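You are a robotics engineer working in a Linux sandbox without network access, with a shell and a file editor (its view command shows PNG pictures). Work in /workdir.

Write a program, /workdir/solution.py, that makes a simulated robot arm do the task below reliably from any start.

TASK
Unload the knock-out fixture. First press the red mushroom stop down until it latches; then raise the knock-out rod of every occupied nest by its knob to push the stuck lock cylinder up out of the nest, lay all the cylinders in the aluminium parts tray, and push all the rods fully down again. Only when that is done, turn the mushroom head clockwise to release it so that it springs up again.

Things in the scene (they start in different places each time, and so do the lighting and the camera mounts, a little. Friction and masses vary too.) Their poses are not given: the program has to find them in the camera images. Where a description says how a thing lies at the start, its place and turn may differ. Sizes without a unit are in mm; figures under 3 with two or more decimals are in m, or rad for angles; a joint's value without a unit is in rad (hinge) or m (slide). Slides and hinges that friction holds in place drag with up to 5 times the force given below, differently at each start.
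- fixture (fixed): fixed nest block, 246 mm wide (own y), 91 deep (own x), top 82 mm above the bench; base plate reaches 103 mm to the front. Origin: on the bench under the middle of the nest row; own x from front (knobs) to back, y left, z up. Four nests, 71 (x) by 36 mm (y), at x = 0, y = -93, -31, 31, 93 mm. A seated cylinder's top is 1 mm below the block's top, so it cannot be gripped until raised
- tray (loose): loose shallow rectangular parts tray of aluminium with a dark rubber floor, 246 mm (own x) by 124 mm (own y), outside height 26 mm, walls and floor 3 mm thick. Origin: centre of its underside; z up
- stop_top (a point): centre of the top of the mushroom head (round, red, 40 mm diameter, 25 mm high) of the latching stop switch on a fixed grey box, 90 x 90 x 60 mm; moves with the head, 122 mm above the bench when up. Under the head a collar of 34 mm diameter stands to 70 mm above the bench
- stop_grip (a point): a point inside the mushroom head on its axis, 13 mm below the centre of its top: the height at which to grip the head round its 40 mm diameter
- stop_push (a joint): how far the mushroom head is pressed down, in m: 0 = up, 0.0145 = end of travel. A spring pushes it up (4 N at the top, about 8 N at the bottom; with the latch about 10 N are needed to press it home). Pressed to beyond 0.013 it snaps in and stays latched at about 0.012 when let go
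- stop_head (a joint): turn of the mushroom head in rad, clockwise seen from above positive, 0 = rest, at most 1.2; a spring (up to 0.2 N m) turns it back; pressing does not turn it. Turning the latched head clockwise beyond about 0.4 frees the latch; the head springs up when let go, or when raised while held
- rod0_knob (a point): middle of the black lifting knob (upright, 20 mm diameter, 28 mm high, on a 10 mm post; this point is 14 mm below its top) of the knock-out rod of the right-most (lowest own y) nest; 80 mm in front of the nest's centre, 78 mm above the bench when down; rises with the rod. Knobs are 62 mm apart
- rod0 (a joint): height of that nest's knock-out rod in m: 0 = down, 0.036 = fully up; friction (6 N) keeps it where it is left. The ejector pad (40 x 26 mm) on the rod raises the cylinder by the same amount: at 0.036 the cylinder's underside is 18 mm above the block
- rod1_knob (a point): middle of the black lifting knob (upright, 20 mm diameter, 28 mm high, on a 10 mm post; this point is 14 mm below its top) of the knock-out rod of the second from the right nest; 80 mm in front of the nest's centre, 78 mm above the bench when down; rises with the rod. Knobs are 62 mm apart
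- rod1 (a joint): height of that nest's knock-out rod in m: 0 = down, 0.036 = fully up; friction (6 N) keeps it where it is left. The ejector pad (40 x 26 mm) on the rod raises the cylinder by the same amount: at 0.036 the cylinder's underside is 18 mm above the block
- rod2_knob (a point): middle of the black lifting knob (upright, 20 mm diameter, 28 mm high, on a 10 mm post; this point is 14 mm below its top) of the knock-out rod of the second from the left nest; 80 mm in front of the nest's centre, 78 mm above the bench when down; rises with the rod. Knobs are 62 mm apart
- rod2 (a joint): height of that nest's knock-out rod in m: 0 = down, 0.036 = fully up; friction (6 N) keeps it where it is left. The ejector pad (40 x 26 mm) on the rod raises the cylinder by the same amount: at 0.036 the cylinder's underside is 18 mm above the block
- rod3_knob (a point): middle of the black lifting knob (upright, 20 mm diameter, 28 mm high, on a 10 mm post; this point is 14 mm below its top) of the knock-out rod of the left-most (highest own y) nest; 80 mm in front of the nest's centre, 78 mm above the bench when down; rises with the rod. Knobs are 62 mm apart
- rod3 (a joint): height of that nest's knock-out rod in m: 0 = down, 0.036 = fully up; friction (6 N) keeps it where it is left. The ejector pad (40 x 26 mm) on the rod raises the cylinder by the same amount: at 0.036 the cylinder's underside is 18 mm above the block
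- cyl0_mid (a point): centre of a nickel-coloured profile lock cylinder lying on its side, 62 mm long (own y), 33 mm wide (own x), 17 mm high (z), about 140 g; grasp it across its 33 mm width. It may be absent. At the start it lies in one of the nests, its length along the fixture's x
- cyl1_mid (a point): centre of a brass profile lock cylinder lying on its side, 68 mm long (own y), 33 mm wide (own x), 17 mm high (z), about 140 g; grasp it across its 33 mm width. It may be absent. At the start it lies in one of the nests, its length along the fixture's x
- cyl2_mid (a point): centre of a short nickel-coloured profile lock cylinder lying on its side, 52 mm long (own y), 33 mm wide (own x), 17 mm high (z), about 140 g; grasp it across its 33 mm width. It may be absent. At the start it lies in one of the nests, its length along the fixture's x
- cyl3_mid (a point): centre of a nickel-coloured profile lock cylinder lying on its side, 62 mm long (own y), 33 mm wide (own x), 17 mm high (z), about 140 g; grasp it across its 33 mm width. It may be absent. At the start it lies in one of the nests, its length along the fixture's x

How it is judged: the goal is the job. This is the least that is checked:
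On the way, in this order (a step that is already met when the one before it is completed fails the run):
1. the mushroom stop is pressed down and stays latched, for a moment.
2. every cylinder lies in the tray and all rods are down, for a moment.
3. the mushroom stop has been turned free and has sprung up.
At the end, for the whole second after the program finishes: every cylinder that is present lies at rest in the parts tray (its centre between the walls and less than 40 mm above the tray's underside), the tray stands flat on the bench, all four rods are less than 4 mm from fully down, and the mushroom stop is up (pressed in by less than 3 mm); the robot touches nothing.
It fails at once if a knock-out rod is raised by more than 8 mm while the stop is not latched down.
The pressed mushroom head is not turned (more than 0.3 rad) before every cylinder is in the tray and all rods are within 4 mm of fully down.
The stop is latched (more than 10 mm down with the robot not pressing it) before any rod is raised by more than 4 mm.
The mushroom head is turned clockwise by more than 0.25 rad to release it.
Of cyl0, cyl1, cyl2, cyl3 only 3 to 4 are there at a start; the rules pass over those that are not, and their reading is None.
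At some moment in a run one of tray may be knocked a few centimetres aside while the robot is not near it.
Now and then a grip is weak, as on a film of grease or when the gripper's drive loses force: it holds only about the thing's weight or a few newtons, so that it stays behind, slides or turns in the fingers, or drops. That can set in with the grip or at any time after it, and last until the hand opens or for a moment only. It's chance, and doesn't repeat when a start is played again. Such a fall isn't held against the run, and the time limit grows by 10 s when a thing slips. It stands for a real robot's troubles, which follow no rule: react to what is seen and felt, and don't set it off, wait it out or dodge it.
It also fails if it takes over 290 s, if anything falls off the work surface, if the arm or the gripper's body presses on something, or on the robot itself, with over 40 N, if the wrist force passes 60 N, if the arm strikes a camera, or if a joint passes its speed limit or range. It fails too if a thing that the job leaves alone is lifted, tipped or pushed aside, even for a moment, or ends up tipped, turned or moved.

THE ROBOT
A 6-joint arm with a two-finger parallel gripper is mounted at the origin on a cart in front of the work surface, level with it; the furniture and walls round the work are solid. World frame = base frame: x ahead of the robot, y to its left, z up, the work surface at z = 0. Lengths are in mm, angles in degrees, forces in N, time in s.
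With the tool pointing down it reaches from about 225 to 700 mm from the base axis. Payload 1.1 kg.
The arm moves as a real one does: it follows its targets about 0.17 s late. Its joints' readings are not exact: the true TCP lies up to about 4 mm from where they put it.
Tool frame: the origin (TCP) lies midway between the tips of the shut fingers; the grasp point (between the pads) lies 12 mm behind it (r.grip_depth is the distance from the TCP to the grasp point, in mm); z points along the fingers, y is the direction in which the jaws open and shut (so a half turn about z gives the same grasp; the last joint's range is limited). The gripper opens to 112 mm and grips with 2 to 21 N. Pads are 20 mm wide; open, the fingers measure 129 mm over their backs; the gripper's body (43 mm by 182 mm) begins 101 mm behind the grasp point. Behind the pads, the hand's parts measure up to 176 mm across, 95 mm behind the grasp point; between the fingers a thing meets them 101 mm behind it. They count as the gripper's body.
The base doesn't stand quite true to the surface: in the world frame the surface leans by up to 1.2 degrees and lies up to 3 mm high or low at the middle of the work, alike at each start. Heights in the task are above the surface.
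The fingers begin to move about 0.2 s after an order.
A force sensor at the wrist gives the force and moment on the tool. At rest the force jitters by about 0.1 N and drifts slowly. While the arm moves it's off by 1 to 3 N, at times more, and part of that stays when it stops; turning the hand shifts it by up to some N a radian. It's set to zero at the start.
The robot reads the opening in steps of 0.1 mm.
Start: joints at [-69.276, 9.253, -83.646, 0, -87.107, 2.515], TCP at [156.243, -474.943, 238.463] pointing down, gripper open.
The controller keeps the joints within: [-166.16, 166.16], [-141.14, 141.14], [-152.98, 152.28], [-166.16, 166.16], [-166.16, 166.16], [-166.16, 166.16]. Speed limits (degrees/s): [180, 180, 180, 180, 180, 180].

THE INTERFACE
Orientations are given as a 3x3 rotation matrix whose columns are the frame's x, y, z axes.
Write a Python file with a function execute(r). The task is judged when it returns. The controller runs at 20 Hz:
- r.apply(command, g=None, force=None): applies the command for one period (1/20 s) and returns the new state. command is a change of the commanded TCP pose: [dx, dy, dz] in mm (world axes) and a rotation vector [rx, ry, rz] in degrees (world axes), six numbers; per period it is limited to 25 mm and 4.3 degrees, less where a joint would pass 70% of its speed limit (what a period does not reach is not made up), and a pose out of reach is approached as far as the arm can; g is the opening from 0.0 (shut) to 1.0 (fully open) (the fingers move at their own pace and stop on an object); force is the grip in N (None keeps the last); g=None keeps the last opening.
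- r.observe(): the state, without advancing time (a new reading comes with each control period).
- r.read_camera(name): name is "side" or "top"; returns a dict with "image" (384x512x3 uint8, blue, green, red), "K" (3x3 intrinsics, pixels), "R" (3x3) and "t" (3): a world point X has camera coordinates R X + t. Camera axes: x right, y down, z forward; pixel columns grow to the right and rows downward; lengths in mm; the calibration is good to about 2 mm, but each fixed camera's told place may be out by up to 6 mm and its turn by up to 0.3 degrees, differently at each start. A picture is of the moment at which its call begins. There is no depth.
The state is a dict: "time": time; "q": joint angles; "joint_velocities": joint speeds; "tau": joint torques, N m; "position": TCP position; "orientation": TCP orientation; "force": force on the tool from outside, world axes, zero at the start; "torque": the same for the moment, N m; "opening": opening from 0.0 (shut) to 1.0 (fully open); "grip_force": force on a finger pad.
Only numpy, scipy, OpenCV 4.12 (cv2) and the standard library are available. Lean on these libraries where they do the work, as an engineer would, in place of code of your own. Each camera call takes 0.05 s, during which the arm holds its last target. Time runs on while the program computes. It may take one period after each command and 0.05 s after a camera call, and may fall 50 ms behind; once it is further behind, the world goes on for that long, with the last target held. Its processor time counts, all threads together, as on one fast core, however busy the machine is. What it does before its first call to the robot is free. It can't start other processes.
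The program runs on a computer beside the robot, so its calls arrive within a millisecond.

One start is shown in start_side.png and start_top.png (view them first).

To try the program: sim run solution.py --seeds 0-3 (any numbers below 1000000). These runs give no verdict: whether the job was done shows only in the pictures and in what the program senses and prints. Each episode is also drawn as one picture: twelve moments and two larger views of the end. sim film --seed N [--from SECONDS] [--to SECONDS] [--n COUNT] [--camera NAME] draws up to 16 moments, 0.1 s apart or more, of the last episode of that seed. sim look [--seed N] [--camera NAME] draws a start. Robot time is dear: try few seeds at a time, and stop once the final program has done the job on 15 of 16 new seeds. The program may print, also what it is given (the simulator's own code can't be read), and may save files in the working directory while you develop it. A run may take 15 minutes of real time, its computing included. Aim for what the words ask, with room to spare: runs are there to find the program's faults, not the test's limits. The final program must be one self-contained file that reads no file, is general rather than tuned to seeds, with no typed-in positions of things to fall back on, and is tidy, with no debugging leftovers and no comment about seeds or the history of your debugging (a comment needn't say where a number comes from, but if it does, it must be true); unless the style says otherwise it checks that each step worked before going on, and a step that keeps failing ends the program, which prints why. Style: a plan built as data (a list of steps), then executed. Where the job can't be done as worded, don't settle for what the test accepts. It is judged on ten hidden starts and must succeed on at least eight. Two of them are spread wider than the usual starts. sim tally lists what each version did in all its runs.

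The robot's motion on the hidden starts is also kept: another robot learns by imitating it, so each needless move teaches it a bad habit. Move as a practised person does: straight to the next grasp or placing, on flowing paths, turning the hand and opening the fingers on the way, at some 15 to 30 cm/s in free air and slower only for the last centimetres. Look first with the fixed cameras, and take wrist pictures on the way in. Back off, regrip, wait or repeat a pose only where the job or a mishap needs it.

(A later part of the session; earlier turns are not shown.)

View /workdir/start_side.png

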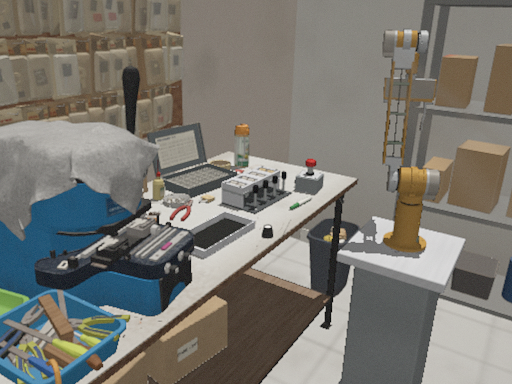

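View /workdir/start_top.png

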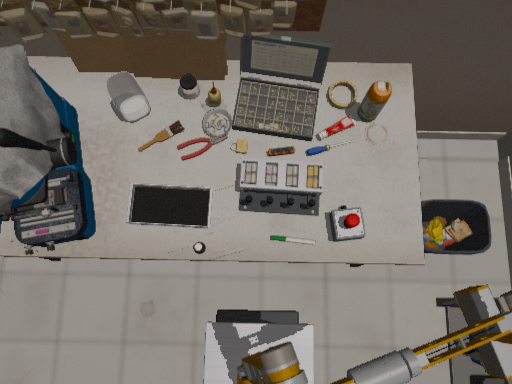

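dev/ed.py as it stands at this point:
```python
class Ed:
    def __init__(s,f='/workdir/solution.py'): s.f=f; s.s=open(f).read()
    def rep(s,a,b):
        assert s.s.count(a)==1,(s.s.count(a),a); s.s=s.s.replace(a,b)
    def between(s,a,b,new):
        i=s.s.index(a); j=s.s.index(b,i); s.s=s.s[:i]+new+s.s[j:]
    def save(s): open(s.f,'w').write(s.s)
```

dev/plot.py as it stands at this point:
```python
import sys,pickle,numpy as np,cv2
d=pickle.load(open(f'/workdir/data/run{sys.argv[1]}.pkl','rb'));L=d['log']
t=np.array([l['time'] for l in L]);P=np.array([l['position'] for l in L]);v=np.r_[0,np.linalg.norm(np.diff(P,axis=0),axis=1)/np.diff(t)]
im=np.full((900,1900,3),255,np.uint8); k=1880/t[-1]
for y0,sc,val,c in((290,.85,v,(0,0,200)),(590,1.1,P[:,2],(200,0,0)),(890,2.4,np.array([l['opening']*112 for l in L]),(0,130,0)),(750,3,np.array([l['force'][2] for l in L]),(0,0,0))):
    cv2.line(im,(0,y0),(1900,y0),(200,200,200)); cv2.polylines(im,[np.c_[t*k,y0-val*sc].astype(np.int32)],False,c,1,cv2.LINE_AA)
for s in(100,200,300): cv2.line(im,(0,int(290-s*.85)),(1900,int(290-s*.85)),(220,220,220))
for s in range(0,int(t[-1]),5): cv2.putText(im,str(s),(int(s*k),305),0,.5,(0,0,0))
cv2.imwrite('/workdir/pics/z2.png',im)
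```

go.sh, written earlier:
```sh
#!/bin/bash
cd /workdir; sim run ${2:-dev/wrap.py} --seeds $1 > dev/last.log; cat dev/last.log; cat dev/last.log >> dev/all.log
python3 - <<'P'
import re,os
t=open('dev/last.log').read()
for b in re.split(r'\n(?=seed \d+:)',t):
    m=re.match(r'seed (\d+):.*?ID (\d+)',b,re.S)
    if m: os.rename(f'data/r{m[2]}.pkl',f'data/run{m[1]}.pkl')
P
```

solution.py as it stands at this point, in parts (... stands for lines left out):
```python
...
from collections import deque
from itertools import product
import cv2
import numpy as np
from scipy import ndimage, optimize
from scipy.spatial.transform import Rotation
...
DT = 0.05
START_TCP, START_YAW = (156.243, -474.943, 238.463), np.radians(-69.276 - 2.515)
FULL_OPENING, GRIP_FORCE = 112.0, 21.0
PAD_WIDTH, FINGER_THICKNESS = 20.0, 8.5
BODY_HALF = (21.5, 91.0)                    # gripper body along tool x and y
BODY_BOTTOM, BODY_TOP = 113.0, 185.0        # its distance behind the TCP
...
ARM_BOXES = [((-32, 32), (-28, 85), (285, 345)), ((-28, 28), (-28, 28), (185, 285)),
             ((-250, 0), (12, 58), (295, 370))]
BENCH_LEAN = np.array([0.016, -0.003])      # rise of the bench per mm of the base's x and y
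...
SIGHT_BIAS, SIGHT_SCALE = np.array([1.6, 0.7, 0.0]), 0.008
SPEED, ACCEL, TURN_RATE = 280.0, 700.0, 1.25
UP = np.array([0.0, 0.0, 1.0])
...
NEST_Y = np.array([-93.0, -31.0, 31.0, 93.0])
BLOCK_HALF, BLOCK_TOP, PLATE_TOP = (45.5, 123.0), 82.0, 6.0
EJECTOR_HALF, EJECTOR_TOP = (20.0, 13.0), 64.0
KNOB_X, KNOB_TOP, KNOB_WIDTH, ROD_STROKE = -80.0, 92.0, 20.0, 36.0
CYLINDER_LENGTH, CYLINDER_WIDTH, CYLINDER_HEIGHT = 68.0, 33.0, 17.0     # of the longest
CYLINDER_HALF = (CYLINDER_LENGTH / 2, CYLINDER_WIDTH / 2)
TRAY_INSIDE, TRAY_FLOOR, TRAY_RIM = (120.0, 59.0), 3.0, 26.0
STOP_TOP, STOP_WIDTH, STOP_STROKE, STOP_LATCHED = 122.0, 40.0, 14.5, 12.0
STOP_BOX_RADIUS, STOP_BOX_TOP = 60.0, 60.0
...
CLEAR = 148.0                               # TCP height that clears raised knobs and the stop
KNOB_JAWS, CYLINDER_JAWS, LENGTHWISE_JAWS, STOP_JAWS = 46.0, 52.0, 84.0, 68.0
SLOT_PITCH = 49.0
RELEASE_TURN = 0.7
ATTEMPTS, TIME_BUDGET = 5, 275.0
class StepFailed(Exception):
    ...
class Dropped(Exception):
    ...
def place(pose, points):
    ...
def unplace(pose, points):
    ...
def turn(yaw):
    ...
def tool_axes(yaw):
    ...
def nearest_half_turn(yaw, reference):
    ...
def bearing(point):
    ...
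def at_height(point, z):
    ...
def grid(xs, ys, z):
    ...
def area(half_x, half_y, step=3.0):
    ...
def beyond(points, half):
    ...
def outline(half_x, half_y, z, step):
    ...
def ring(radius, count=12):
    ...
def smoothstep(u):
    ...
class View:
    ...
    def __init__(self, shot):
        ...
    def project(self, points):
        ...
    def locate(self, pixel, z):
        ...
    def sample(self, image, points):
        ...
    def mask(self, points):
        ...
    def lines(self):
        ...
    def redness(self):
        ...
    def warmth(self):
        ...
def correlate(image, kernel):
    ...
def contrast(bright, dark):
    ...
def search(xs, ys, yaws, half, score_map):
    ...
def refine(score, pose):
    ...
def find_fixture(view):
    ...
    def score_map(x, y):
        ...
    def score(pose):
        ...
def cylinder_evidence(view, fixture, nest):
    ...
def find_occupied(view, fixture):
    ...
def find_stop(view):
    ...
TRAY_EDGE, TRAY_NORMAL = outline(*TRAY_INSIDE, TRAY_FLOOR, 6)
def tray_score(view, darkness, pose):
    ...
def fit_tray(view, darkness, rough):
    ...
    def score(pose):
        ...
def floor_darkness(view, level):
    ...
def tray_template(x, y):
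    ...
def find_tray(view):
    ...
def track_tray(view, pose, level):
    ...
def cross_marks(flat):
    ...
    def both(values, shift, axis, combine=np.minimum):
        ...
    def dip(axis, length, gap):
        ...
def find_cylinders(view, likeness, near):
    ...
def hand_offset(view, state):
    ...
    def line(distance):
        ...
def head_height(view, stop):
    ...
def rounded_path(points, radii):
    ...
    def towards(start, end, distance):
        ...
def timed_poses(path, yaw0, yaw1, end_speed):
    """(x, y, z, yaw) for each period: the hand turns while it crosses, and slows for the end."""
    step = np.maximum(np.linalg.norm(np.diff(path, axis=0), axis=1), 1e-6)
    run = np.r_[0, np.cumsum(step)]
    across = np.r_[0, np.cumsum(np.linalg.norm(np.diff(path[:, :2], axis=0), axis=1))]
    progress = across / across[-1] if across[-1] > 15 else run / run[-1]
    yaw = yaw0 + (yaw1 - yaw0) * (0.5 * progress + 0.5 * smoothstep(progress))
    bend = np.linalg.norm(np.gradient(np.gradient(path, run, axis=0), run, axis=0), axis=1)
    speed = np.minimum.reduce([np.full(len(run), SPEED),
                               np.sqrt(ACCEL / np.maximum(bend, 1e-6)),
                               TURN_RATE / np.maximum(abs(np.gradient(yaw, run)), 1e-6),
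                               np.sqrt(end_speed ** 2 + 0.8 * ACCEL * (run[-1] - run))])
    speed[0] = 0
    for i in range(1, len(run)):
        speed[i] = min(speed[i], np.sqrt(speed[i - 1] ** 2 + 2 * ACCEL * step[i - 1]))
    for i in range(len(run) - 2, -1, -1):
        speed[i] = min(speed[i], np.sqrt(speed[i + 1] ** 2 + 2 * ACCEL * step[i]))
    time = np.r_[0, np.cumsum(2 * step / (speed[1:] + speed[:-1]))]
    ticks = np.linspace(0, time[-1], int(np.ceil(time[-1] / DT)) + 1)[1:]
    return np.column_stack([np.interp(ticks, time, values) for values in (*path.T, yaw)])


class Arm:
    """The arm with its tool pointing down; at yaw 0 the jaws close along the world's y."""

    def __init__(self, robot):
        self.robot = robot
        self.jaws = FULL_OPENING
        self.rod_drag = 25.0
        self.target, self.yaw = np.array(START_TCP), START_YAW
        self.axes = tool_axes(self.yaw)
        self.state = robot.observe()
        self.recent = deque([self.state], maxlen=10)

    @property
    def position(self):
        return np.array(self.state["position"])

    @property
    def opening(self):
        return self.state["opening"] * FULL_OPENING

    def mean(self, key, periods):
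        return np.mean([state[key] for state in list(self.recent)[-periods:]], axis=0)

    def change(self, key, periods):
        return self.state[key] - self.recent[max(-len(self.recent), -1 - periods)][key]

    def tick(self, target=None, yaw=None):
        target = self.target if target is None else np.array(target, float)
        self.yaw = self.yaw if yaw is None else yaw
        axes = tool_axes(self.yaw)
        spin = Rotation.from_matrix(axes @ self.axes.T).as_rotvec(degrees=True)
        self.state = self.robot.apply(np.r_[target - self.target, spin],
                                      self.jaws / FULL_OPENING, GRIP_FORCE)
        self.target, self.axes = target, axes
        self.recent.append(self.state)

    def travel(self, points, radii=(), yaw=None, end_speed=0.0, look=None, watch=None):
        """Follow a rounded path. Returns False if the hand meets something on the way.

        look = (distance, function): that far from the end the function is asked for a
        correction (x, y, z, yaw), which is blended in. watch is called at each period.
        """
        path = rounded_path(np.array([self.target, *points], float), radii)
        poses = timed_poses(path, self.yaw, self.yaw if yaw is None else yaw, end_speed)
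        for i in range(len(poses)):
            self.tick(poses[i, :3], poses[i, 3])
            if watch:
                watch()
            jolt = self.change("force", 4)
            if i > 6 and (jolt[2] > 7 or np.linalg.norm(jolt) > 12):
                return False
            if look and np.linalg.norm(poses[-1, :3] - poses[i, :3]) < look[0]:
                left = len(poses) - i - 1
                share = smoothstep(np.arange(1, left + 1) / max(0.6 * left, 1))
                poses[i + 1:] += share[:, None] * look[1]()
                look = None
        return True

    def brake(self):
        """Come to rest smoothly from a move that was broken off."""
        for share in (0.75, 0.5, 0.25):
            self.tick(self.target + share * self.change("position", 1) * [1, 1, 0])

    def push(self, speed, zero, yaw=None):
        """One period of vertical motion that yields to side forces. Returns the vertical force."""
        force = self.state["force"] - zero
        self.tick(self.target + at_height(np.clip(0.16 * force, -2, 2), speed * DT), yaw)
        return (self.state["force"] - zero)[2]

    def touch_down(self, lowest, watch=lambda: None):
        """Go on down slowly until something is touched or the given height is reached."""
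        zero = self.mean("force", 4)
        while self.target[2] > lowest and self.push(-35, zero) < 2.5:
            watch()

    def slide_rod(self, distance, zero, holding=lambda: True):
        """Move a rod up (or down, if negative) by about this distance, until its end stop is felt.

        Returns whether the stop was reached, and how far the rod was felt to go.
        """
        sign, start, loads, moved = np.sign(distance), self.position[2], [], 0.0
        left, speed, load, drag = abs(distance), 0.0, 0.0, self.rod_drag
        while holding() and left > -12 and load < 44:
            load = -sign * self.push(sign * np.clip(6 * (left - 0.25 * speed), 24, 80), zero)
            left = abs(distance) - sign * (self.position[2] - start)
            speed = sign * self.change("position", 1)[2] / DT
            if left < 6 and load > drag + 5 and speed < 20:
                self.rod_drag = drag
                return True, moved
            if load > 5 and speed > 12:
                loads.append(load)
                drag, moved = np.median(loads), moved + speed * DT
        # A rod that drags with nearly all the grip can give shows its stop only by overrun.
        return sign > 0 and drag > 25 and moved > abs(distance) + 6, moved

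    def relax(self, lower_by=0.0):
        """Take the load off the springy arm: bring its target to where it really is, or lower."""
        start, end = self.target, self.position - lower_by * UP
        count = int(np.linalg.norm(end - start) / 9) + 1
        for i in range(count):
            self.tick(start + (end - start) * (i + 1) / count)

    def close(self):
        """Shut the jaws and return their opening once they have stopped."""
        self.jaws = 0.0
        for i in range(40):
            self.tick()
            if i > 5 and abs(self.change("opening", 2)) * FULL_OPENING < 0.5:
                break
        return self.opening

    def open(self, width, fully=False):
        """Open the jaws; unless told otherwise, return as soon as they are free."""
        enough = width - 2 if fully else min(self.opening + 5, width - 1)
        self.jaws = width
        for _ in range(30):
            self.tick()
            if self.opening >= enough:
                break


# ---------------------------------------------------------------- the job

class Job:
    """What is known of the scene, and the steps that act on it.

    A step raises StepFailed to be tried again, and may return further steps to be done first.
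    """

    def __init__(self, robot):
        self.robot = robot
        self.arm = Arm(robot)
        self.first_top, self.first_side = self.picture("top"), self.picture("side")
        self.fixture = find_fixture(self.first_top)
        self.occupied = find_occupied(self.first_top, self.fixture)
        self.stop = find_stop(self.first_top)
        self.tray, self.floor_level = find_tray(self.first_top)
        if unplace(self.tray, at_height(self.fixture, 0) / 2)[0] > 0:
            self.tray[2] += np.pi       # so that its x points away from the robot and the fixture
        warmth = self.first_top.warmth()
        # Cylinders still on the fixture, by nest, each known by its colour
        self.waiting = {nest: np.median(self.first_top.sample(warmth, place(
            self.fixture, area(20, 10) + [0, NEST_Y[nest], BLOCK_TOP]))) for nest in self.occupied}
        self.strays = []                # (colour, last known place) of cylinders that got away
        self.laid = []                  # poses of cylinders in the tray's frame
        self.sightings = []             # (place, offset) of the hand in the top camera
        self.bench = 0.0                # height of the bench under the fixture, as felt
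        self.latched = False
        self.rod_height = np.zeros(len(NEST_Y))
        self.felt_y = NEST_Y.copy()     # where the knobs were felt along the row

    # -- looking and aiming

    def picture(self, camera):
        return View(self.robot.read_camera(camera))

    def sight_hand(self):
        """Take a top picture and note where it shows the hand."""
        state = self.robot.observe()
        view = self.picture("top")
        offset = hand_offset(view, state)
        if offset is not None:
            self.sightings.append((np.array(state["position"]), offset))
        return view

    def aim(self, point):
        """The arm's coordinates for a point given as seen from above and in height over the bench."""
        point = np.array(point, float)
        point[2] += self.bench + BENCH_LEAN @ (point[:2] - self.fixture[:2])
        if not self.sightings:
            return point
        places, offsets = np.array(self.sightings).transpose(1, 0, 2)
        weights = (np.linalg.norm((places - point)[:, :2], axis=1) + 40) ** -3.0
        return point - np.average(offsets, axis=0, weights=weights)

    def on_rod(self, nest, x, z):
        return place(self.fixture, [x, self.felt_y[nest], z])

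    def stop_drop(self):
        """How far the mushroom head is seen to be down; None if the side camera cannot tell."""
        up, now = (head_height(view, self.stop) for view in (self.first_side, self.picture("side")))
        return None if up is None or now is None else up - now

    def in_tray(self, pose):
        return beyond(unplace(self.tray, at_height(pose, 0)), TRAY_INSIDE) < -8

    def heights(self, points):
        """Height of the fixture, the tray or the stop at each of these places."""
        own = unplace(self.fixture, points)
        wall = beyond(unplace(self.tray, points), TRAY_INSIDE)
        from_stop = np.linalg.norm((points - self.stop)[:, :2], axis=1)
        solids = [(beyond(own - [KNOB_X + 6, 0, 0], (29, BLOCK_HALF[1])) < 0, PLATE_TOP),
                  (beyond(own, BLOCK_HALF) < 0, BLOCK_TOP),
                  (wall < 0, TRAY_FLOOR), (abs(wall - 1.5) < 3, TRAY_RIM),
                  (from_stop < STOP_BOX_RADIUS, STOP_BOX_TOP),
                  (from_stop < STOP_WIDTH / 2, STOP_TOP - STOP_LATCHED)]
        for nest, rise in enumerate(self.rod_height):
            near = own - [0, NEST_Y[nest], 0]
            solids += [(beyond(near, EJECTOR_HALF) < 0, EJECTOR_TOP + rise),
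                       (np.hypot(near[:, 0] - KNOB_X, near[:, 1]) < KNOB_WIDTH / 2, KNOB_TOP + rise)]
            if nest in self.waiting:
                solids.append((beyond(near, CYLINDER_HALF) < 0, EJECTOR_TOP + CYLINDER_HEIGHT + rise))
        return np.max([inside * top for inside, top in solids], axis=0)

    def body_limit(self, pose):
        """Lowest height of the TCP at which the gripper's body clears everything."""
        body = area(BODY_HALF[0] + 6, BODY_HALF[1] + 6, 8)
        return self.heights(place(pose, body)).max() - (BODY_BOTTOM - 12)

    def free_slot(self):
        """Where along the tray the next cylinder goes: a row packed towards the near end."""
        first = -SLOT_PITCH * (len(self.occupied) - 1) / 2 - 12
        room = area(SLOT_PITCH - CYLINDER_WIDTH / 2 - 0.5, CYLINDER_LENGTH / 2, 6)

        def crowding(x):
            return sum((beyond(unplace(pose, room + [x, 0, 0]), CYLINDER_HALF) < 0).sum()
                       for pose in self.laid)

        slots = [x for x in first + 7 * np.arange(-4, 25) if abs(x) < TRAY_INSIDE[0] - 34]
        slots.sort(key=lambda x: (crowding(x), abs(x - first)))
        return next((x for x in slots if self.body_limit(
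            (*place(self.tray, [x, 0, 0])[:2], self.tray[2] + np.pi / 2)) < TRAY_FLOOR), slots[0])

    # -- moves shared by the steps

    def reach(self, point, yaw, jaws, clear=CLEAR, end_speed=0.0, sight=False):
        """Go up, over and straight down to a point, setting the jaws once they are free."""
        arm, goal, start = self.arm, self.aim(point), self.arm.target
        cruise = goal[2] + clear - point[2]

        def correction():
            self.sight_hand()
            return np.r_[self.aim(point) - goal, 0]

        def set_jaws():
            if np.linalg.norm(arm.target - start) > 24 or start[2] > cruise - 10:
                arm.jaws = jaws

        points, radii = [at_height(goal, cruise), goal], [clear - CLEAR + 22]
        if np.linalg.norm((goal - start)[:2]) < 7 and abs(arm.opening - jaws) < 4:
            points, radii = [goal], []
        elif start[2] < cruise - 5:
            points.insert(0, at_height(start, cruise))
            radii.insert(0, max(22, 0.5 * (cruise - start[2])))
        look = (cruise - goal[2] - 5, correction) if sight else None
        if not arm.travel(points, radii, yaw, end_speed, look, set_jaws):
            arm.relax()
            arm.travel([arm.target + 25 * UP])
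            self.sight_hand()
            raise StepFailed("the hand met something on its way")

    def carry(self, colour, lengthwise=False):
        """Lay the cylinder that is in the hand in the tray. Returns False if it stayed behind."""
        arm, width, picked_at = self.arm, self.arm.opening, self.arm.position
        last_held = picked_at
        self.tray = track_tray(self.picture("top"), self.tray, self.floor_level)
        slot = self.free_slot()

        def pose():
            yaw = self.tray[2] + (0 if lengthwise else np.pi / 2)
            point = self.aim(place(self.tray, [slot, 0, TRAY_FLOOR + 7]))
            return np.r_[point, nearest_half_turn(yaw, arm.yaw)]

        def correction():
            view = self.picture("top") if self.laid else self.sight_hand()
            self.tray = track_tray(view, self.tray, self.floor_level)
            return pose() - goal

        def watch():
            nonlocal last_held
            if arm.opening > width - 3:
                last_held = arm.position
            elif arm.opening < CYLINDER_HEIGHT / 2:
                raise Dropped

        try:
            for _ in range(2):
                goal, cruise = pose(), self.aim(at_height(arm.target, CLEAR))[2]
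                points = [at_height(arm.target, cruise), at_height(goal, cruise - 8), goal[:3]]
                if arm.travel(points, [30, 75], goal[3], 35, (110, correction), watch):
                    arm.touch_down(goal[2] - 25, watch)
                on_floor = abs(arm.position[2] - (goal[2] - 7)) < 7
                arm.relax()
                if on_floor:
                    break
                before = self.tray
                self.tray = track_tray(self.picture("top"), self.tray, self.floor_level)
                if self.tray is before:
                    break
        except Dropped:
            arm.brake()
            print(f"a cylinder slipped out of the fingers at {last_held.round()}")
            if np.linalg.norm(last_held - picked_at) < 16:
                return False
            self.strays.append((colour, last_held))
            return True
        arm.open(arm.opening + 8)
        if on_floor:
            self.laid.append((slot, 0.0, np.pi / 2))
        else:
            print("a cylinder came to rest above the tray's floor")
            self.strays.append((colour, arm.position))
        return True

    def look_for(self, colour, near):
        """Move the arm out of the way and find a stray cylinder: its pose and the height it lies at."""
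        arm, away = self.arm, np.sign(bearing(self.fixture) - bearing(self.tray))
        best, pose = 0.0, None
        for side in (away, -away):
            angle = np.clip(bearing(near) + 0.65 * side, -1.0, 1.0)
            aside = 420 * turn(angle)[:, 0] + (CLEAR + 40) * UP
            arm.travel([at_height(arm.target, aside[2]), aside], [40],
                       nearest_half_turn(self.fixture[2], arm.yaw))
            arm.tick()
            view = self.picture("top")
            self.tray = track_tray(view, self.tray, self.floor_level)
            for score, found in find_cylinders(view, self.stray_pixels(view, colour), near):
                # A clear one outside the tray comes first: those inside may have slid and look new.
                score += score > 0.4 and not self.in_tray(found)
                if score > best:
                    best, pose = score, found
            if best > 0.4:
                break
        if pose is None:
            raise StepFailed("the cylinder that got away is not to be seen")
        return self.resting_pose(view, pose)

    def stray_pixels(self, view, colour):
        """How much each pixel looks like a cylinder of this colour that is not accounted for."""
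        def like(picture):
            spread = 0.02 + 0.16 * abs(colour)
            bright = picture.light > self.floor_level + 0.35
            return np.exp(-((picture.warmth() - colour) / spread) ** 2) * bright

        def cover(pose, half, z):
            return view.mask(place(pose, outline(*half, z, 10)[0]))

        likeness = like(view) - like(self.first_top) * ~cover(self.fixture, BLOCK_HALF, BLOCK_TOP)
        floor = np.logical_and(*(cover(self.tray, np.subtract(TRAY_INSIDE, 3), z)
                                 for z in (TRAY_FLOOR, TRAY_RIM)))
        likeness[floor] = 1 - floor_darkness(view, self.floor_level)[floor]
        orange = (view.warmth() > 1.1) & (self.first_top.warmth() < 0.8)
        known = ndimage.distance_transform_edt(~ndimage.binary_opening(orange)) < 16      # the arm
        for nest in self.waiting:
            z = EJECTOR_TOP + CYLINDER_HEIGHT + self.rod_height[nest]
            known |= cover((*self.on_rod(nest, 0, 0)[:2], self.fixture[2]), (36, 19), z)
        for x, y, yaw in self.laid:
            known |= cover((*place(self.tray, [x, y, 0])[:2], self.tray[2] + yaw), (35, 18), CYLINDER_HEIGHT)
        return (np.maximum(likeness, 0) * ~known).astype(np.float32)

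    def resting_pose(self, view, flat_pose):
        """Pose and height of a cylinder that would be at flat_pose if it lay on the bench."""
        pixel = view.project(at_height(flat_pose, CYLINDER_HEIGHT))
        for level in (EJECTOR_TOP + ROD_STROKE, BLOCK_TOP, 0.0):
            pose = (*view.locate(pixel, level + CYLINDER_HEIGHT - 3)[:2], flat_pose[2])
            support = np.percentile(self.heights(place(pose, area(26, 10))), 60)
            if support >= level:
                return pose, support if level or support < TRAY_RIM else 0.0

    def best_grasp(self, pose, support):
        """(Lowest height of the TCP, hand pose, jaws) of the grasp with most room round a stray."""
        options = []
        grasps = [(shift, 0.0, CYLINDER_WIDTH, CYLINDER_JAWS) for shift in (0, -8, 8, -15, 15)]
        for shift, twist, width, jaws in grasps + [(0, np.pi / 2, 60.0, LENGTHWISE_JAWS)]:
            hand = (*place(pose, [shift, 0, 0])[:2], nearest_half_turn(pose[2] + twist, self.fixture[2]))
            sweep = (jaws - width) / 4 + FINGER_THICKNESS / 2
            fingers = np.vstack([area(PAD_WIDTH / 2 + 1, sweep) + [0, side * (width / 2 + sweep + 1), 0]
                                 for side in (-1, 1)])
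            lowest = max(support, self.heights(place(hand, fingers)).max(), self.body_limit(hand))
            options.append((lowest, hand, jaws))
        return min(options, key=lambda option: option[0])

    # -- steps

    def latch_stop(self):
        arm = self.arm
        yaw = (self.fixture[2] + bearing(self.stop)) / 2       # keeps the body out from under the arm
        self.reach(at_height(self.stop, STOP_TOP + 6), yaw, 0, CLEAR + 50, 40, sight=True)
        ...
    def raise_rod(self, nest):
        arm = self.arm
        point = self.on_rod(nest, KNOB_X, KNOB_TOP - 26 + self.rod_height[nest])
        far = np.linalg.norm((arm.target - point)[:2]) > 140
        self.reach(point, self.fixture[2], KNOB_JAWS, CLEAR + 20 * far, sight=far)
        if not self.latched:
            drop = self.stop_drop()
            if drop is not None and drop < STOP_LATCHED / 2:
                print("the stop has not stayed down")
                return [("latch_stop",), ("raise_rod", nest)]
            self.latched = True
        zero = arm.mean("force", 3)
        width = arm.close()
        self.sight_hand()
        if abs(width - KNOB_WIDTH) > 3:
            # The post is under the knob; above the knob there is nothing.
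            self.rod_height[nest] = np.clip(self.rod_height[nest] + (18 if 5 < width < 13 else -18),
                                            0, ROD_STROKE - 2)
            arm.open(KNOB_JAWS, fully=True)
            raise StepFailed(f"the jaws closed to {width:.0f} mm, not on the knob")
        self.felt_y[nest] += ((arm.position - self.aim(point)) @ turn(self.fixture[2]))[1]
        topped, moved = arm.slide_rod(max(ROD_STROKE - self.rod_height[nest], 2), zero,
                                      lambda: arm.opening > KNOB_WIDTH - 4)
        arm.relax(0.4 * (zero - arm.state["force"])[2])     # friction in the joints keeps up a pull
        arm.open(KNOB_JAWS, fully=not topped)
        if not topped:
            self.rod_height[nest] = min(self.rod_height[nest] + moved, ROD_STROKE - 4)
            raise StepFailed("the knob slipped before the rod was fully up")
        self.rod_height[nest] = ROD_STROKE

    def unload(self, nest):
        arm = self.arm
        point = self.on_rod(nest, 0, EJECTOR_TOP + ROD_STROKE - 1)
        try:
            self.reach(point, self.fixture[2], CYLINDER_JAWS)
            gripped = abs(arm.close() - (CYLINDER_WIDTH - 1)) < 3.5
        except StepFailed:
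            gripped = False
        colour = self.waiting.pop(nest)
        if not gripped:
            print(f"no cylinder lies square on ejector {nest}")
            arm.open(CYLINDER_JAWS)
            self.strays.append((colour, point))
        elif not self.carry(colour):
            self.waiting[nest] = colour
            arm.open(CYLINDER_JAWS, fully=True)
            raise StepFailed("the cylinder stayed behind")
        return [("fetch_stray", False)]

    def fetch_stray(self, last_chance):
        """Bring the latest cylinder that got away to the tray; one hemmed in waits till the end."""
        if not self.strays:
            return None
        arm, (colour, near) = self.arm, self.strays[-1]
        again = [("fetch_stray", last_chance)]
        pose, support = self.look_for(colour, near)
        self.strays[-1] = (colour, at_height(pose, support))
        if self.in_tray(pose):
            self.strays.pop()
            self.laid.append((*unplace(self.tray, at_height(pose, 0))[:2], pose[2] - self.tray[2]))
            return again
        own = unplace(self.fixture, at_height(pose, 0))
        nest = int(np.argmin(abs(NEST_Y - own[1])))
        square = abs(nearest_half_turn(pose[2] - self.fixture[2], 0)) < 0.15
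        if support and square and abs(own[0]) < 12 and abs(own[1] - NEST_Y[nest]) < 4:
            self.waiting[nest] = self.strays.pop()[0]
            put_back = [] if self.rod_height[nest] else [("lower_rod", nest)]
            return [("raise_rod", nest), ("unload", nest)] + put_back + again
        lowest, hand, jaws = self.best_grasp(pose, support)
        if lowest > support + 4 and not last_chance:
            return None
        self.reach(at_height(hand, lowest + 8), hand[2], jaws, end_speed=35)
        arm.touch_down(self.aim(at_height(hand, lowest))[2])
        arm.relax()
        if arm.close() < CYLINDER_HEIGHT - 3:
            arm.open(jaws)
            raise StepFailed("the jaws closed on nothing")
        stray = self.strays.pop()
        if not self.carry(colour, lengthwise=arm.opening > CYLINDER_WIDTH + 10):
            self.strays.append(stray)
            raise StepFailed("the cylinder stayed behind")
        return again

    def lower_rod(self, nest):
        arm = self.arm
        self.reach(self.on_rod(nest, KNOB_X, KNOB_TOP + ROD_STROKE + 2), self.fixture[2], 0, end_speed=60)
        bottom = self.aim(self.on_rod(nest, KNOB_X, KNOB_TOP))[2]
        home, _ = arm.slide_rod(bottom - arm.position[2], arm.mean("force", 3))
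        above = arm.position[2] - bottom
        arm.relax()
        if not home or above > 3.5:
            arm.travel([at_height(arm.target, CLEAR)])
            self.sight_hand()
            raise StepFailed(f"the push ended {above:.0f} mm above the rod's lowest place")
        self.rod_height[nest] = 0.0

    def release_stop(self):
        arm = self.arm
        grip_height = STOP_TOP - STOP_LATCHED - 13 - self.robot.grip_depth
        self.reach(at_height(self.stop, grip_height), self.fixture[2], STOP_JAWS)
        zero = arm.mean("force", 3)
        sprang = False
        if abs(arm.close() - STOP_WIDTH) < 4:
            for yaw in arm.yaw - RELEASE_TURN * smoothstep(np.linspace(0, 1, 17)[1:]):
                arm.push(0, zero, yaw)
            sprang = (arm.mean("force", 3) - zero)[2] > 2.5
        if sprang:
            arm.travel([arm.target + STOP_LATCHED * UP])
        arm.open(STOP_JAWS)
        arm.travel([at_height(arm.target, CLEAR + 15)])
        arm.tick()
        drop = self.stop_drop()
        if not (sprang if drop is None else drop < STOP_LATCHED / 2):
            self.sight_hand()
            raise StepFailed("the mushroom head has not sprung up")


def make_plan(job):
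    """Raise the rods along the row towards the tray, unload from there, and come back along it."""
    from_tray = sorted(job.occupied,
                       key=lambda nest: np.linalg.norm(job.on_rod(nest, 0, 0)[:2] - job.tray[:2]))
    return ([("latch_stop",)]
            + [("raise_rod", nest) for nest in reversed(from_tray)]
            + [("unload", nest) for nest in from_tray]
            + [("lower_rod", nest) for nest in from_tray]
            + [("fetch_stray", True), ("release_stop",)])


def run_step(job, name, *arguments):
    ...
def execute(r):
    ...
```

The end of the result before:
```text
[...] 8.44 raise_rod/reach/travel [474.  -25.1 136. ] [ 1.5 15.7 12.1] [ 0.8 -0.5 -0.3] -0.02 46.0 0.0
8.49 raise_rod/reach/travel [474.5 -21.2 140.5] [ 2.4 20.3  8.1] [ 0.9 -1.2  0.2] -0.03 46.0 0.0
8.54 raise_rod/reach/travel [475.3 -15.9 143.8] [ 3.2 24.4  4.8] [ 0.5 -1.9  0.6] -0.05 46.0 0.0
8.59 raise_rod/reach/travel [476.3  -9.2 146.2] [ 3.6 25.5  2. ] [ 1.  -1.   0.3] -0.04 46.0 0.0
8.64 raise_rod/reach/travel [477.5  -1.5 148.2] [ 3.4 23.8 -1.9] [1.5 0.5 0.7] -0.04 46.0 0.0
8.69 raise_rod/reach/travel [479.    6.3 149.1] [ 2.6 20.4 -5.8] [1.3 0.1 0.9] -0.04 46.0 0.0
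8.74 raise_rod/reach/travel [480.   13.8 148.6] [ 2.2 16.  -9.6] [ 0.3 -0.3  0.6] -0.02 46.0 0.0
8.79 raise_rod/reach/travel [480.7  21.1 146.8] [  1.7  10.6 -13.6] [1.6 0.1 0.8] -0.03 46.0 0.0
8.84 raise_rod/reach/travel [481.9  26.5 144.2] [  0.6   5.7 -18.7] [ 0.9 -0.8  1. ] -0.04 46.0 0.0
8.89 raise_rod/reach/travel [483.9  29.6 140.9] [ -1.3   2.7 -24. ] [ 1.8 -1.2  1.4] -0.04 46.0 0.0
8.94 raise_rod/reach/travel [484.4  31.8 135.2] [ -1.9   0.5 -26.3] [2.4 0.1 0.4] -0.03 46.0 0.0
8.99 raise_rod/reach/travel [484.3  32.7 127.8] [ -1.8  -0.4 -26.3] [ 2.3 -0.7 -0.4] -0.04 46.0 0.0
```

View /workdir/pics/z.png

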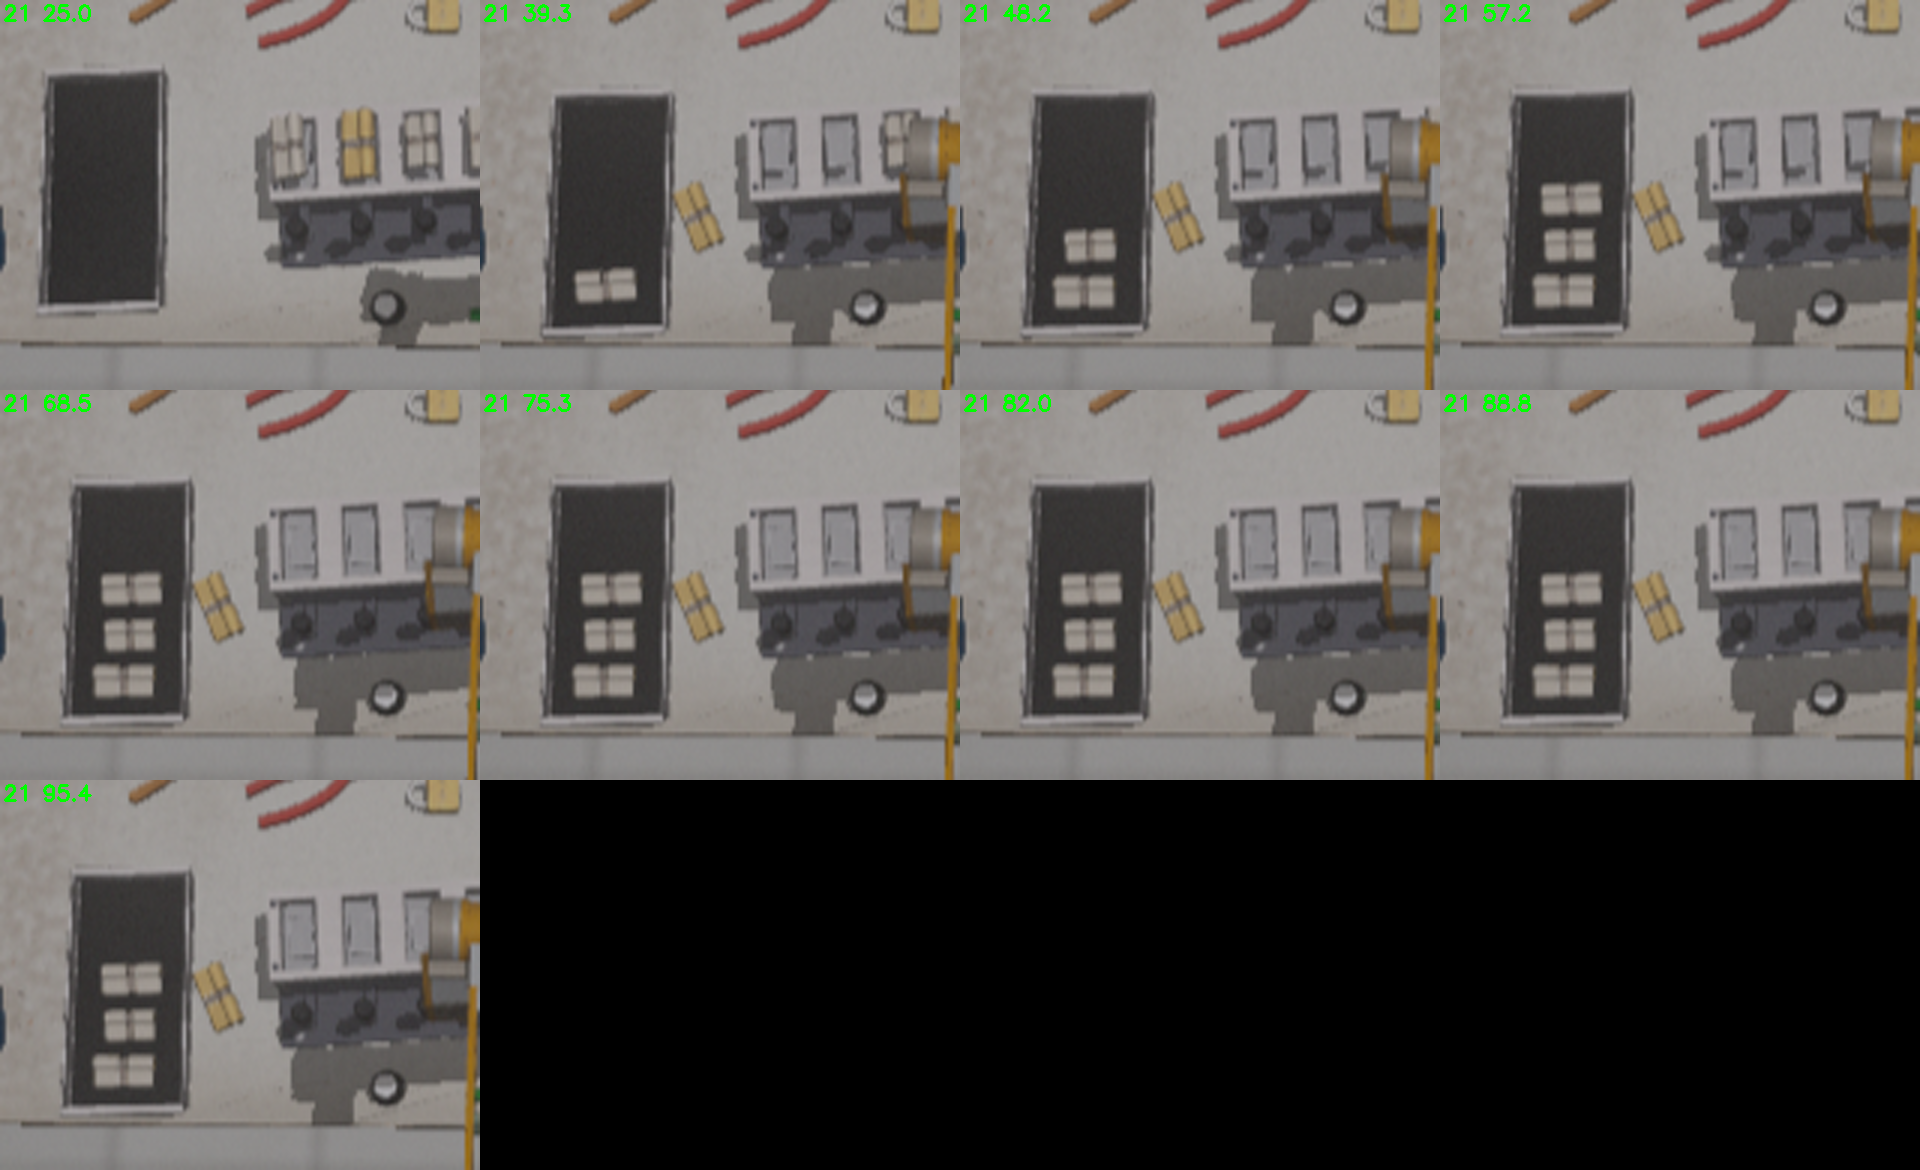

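```bash
cd /workdir; python3 - <<'E'
import sys; sys.path.insert(0,'dev')
from ed import Ed
e=Ed()
e.between('        options = []\n        grasps','    # -- steps','''        options = []
        across = [((shift, 0, 0), 0.0, CYLINDER_WIDTH, jaws)
                  for jaws in (CYLINDER_JAWS, CYLINDER_JAWS - 10) for shift in (0, -9, 9, -18, 18)]
        along = [((0, shift, 0), np.pi / 2, CYLINDER_LENGTH - 8, jaws)
                 for jaws in (LENGTHWISE_JAWS, LENGTHWISE_JAWS - 7) for shift in (0, -7, 7)]
        for shift, twist, width, jaws in across[:5] + along[:3] + across[5:] + along[3:]:
            hand = (*place(pose, shift)[:2], nearest_half_turn(pose[2] + twist, self.fixture[2]))
            sweep = (jaws - width) / 4 + FINGER_THICKNESS / 2
            fingers = np.vstack([area(PAD_WIDTH / 2, sweep) + [0, side * (width / 2 + sweep), 0]
                                 for side in (-1, 1)])
            lowest = max(support, self.heights(place(hand, fingers)).max(), self.body_limit(hand))
            options.append((lowest, hand, jaws))
        return min(options, key=lambda option: option[0])

''')
e.rep('''        self.laid = [] ''','''        self.hemmed_in = []             # strays that have to wait until the rods are down
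        self.laid = [] ''')
e.rep('''        return [("fetch_stray", False)]

    def fetch_stray(self, last_chance):
        """Bring the latest cylinder that got away to the tray; one hemmed in waits till the end."""
        if not self.strays:
            return None
        arm, (colour, near) = self.arm, self.strays[-1]
        again = [("fetch_stray", last_chance)]
''','''        return [("fetch_stray",)]

    def fetch_stray(self):
        """Bring a cylinder that got away, if any did, to the tray."""
        if not self.strays:
            return None
        arm, (colour, near) = self.arm, self.strays[-1]
        again = [("fetch_stray",)]
''')
e.rep('''        if lowest > support + 4 and not last_chance:
            return None
''','''        if lowest > support + 4 and self.rod_height.any():
            self.hemmed_in.append(self.strays.pop())
            return again
''')
e.rep('arm.touch_down(self.aim(at_height(hand, lowest))[2])','arm.touch_down(self.aim(at_height(hand, support))[2])')
e.rep('''    def lower_rod(self''','''    def fetch_hemmed_in(self):
        self.strays, self.hemmed_in = self.strays + self.hemmed_in, []
        return [("fetch_stray",)]

    def lower_rod(self''')
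e.rep('''[("fetch_stray", True), ("release_stop",)]''','''[("fetch_hemmed_in",), ("release_stop",)]''')
e.rep('''            put_back = [] if self.rod_height[nest] else [("lower_rod", nest)]
            return [("raise_rod", nest), ("unload", nest)] + put_back + again''','''            put_back = [] if self.rod_height[nest] else [("lower_rod", nest), ("fetch_hemmed_in",)]
            return [("raise_rod", nest), ("unload", nest)] + put_back''')
e.rep('''            return [("raise_rod", nest), ("unload", nest)] + put_back''','''            return [("raise_rod", nest), ("unload", nest)] + put_back''')
e.rep('''    def relax(self, lower_by=0.0):
        """Take the load off the springy arm: bring its target to where it really is, or lower."""
        start, end = self.target, self.position - lower_by * UP''','''    def relax(self):
        """Take the load off the springy arm by bringing its target to where it really is."""
        start, end = self.target, self.position''')
e.rep('''        arm.relax(0.4 * (zero - arm.state["force"])[2])     # friction in the joints keeps up a pull
        arm.open(KNOB_JAWS, fully=not topped)
        if not topped:
''','''        arm.relax()
        if not topped:
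            arm.open(KNOB_JAWS, fully=True)
''')
e.rep('''        self.rod_height[nest] = ROD_STROKE

''','''        self.rod_height[nest] = ROD_STROKE
        arm.jaws = KNOB_JAWS
        arm.wait(3)                     # so that the next move begins as the fingers let go

''')
e.rep('''    def brake(self):''','''    def wait(self, periods):
        for _ in range(periods):
            self.tick()

    def brake(self):''')
e.rep('min(self.opening + 5, width - 1)','min(self.opening + 2, width - 1)')
e.rep('''            arm.tick()
            view = self''','''            arm.wait(2)
            view = self''')
e.rep('''        arm.tick()
        drop''','''        arm.wait(2)
        drop''')
e.between('            for _ in range(2):\n                goal, cruise','        except Dropped','''            for clear in (CLEAR, CLEAR + 35):
                goal, cruise = pose(), self.aim(at_height(arm.target, clear))[2]
                points = [at_height(arm.target, cruise), at_height(goal, cruise - 8), goal[:3]]
                if arm.travel(points, [30, 75], goal[3], 35, (110, correction), watch):
                    arm.touch_down(goal[2] - 25, watch)
                arm.relax()
                above_floor = arm.position[2] - self.aim(place(self.tray, [slot, 0, TRAY_FLOOR]))[2]
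                if above_floor < 7:
                    break
                # Stopped early: on other cylinders, or else by something that calls for another go.
                before = self.tray
                self.tray = track_tray(self.picture("top"), self.tray, self.floor_level)
                if self.tray is before and above_floor < CYLINDER_LENGTH / 2:
                    break
''')
e.rep('        if on_floor:\n','        if above_floor < 7:\n')
e.save()
E
sed -i 's/^SALT=0.*/SALT=0; LIM=dict(knob=2,cyl=2,stop=1); P=dict(knob=.5,cyl=.6,stop=.6)/' dev/inject.py
dev/go.sh 21,23,24,25 dev/inject.py | grep -v -e sight -e drawn -e printed; python3 dev/an.py 21 23 24 25; python3 dev/plot.py 24
```

View /workdir/pics/z.png

```text
seed 21: ran (79.99 s, 0.99 s of it while the program computed)
  peaks (forces smoothed over 0.04 s; joint_speed as a share of its limit): {'wrist_N': 28.89, 'joint_speed': 0.55}
    INJECT cyl t=20.2 +0.78 for 9.00
    a cylinder slipped out of the fingers at [511. 212. 142.]
    INJECT cyl t=33.3 +1.71 for 9.00
    a cylinder slipped out of the fingers at [481. 310. 148.]
    INJECT stop t=71.9 +0.55 for 9.00
    release_stop, attempt 1: the mushroom head has not sprung up
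    done: 4 cylinders in the tray, rods down, stop released
    bench 1.3 ID 024148
seed 23: ran (79.43 s, 0.83 s of it while the program computed)
  peaks (forces smoothed over 0.04 s; joint_speed as a share of its limit): {'wrist_N': 28.42, 'joint_speed': 0.39}
    INJECT knob t=7.7 +0.88 for 0.25
    raise_rod 3, attempt 1: the knob slipped before the rod was fully up
    INJECT knob t=10.6 +1.15 for 9.00
    INJECT cyl t=23.6 +1.60 for 9.00
    a cylinder slipped out of the fingers at [ 520. -169.  149.]
    INJECT cyl t=39.4 +0.55 for 9.00
    a cylinder slipped out of the fingers at [528. 102. 110.]
    unload 1, attempt 1: the cylinder stayed behind
    INJECT stop t=75.0 +0.55 for 0.25
    done: 4 cylinders in the tray, rods down, stop released
    bench 0.9 ID 266837
seed 24: ran (58.68 s, 0.28 s of it while the program computed)
  peaks (forces smoothed over 0.04 s; joint_speed as a share of its limit): {'wrist_N': 27.94, 'joint_speed': 0.45}
    INJECT knob t=8.2 +0.81 for 0.25
    raise_rod 2, attempt 1: the knob slipped before the rod was fully up
    INJECT knob t=11.1 +1.11 for 0.25
    INJECT cyl t=20.7 +0.55 for 9.00
    a cylinder slipped out of the fingers at [ 585. -158.  111.]
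    unload 0, attempt 1: the cylinder stayed behind
    INJECT cyl t=30.1 +0.55 for 9.00
    a cylinder slipped out of the fingers at [577. -97. 111.]
    unload 1, attempt 1: the cylinder stayed behind
    INJECT stop t=54.3 +1.29 for 9.00
    done: 3 cylinders in the tray, rods down, stop released
    bench 2.4 ID 081580
seed 25: ran (72.81 s, 0.71 s of it while the program computed)
  peaks (forces smoothed over 0.04 s; joint_speed as a share of its limit): {'wrist_N': 28.28, 'joint_speed': 0.39}
    INJECT knob t=7.8 +0.72 for 9.00
    raise_rod 3, attempt 1: the knob slipped before the rod was fully up
    INJECT knob t=16.9 +0.72 for 9.00
    raise_rod 1, attempt 1: the knob slipped before the rod was fully up
    INJECT cyl t=26.0 +0.55 for 9.00
    a cylinder slipped out of the fingers at [ 485. -227.  110.]
    unload 0, attempt 1: the cylinder stayed behind
    INJECT cyl t=28.7 +1.58 for 9.00
    a cylinder slipped out of the fingers at [ 464. -347.  138.]
    INJECT stop t=64.7 +0.72 for 9.00
    release_stop, attempt 1: the mushroom head has not sprung up
    done: 4 cylinders in the tray, rods down, stop released
    bench 2.1 ID 374685
4 run
21 rise [36.5 36.5 36.4 36.5] down [-0.1 -0.  -0.1 -0. ] lay [4.5 3.1 3.1 0.6] dy [-0.1  0.2  0.3  0.5] stop [ 563.3 -371.5] err [-0.  -0.2] jolt 3.8 weak [72.6] 16
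23 rise [48.4  5.7 36.5 36.4 36.5] down [0.3 0.4 0.3 0.4] lay [3.3 1.3 1.3 1.4] dy [1.  1.3 1.  1. ] stop [413.  401.2] err [-0.   1.6] jolt 3.9 weak [8.8] 6
24 rise [48.1  5.9 36.6 36.6] down [0.3 0.2 0.2] lay [1.1 1.1 1.2] dy [ 0.1 -0.2 -0.2  0. ] stop [551.  303.9] err [ 0.6 -0.3] jolt 3.6 weak [9.2] 11
25 rise [28.  36.6 36.5 27.8 36.5 36.5] down [0.2 0.1 0.1 0.1] lay [1.2 1.3 1.4] dy [0.8 0.6 0.3 0.1] stop [549.5 236.8] err [-0.7  0.8] jolt 3.6 weak [8.6] 22
```

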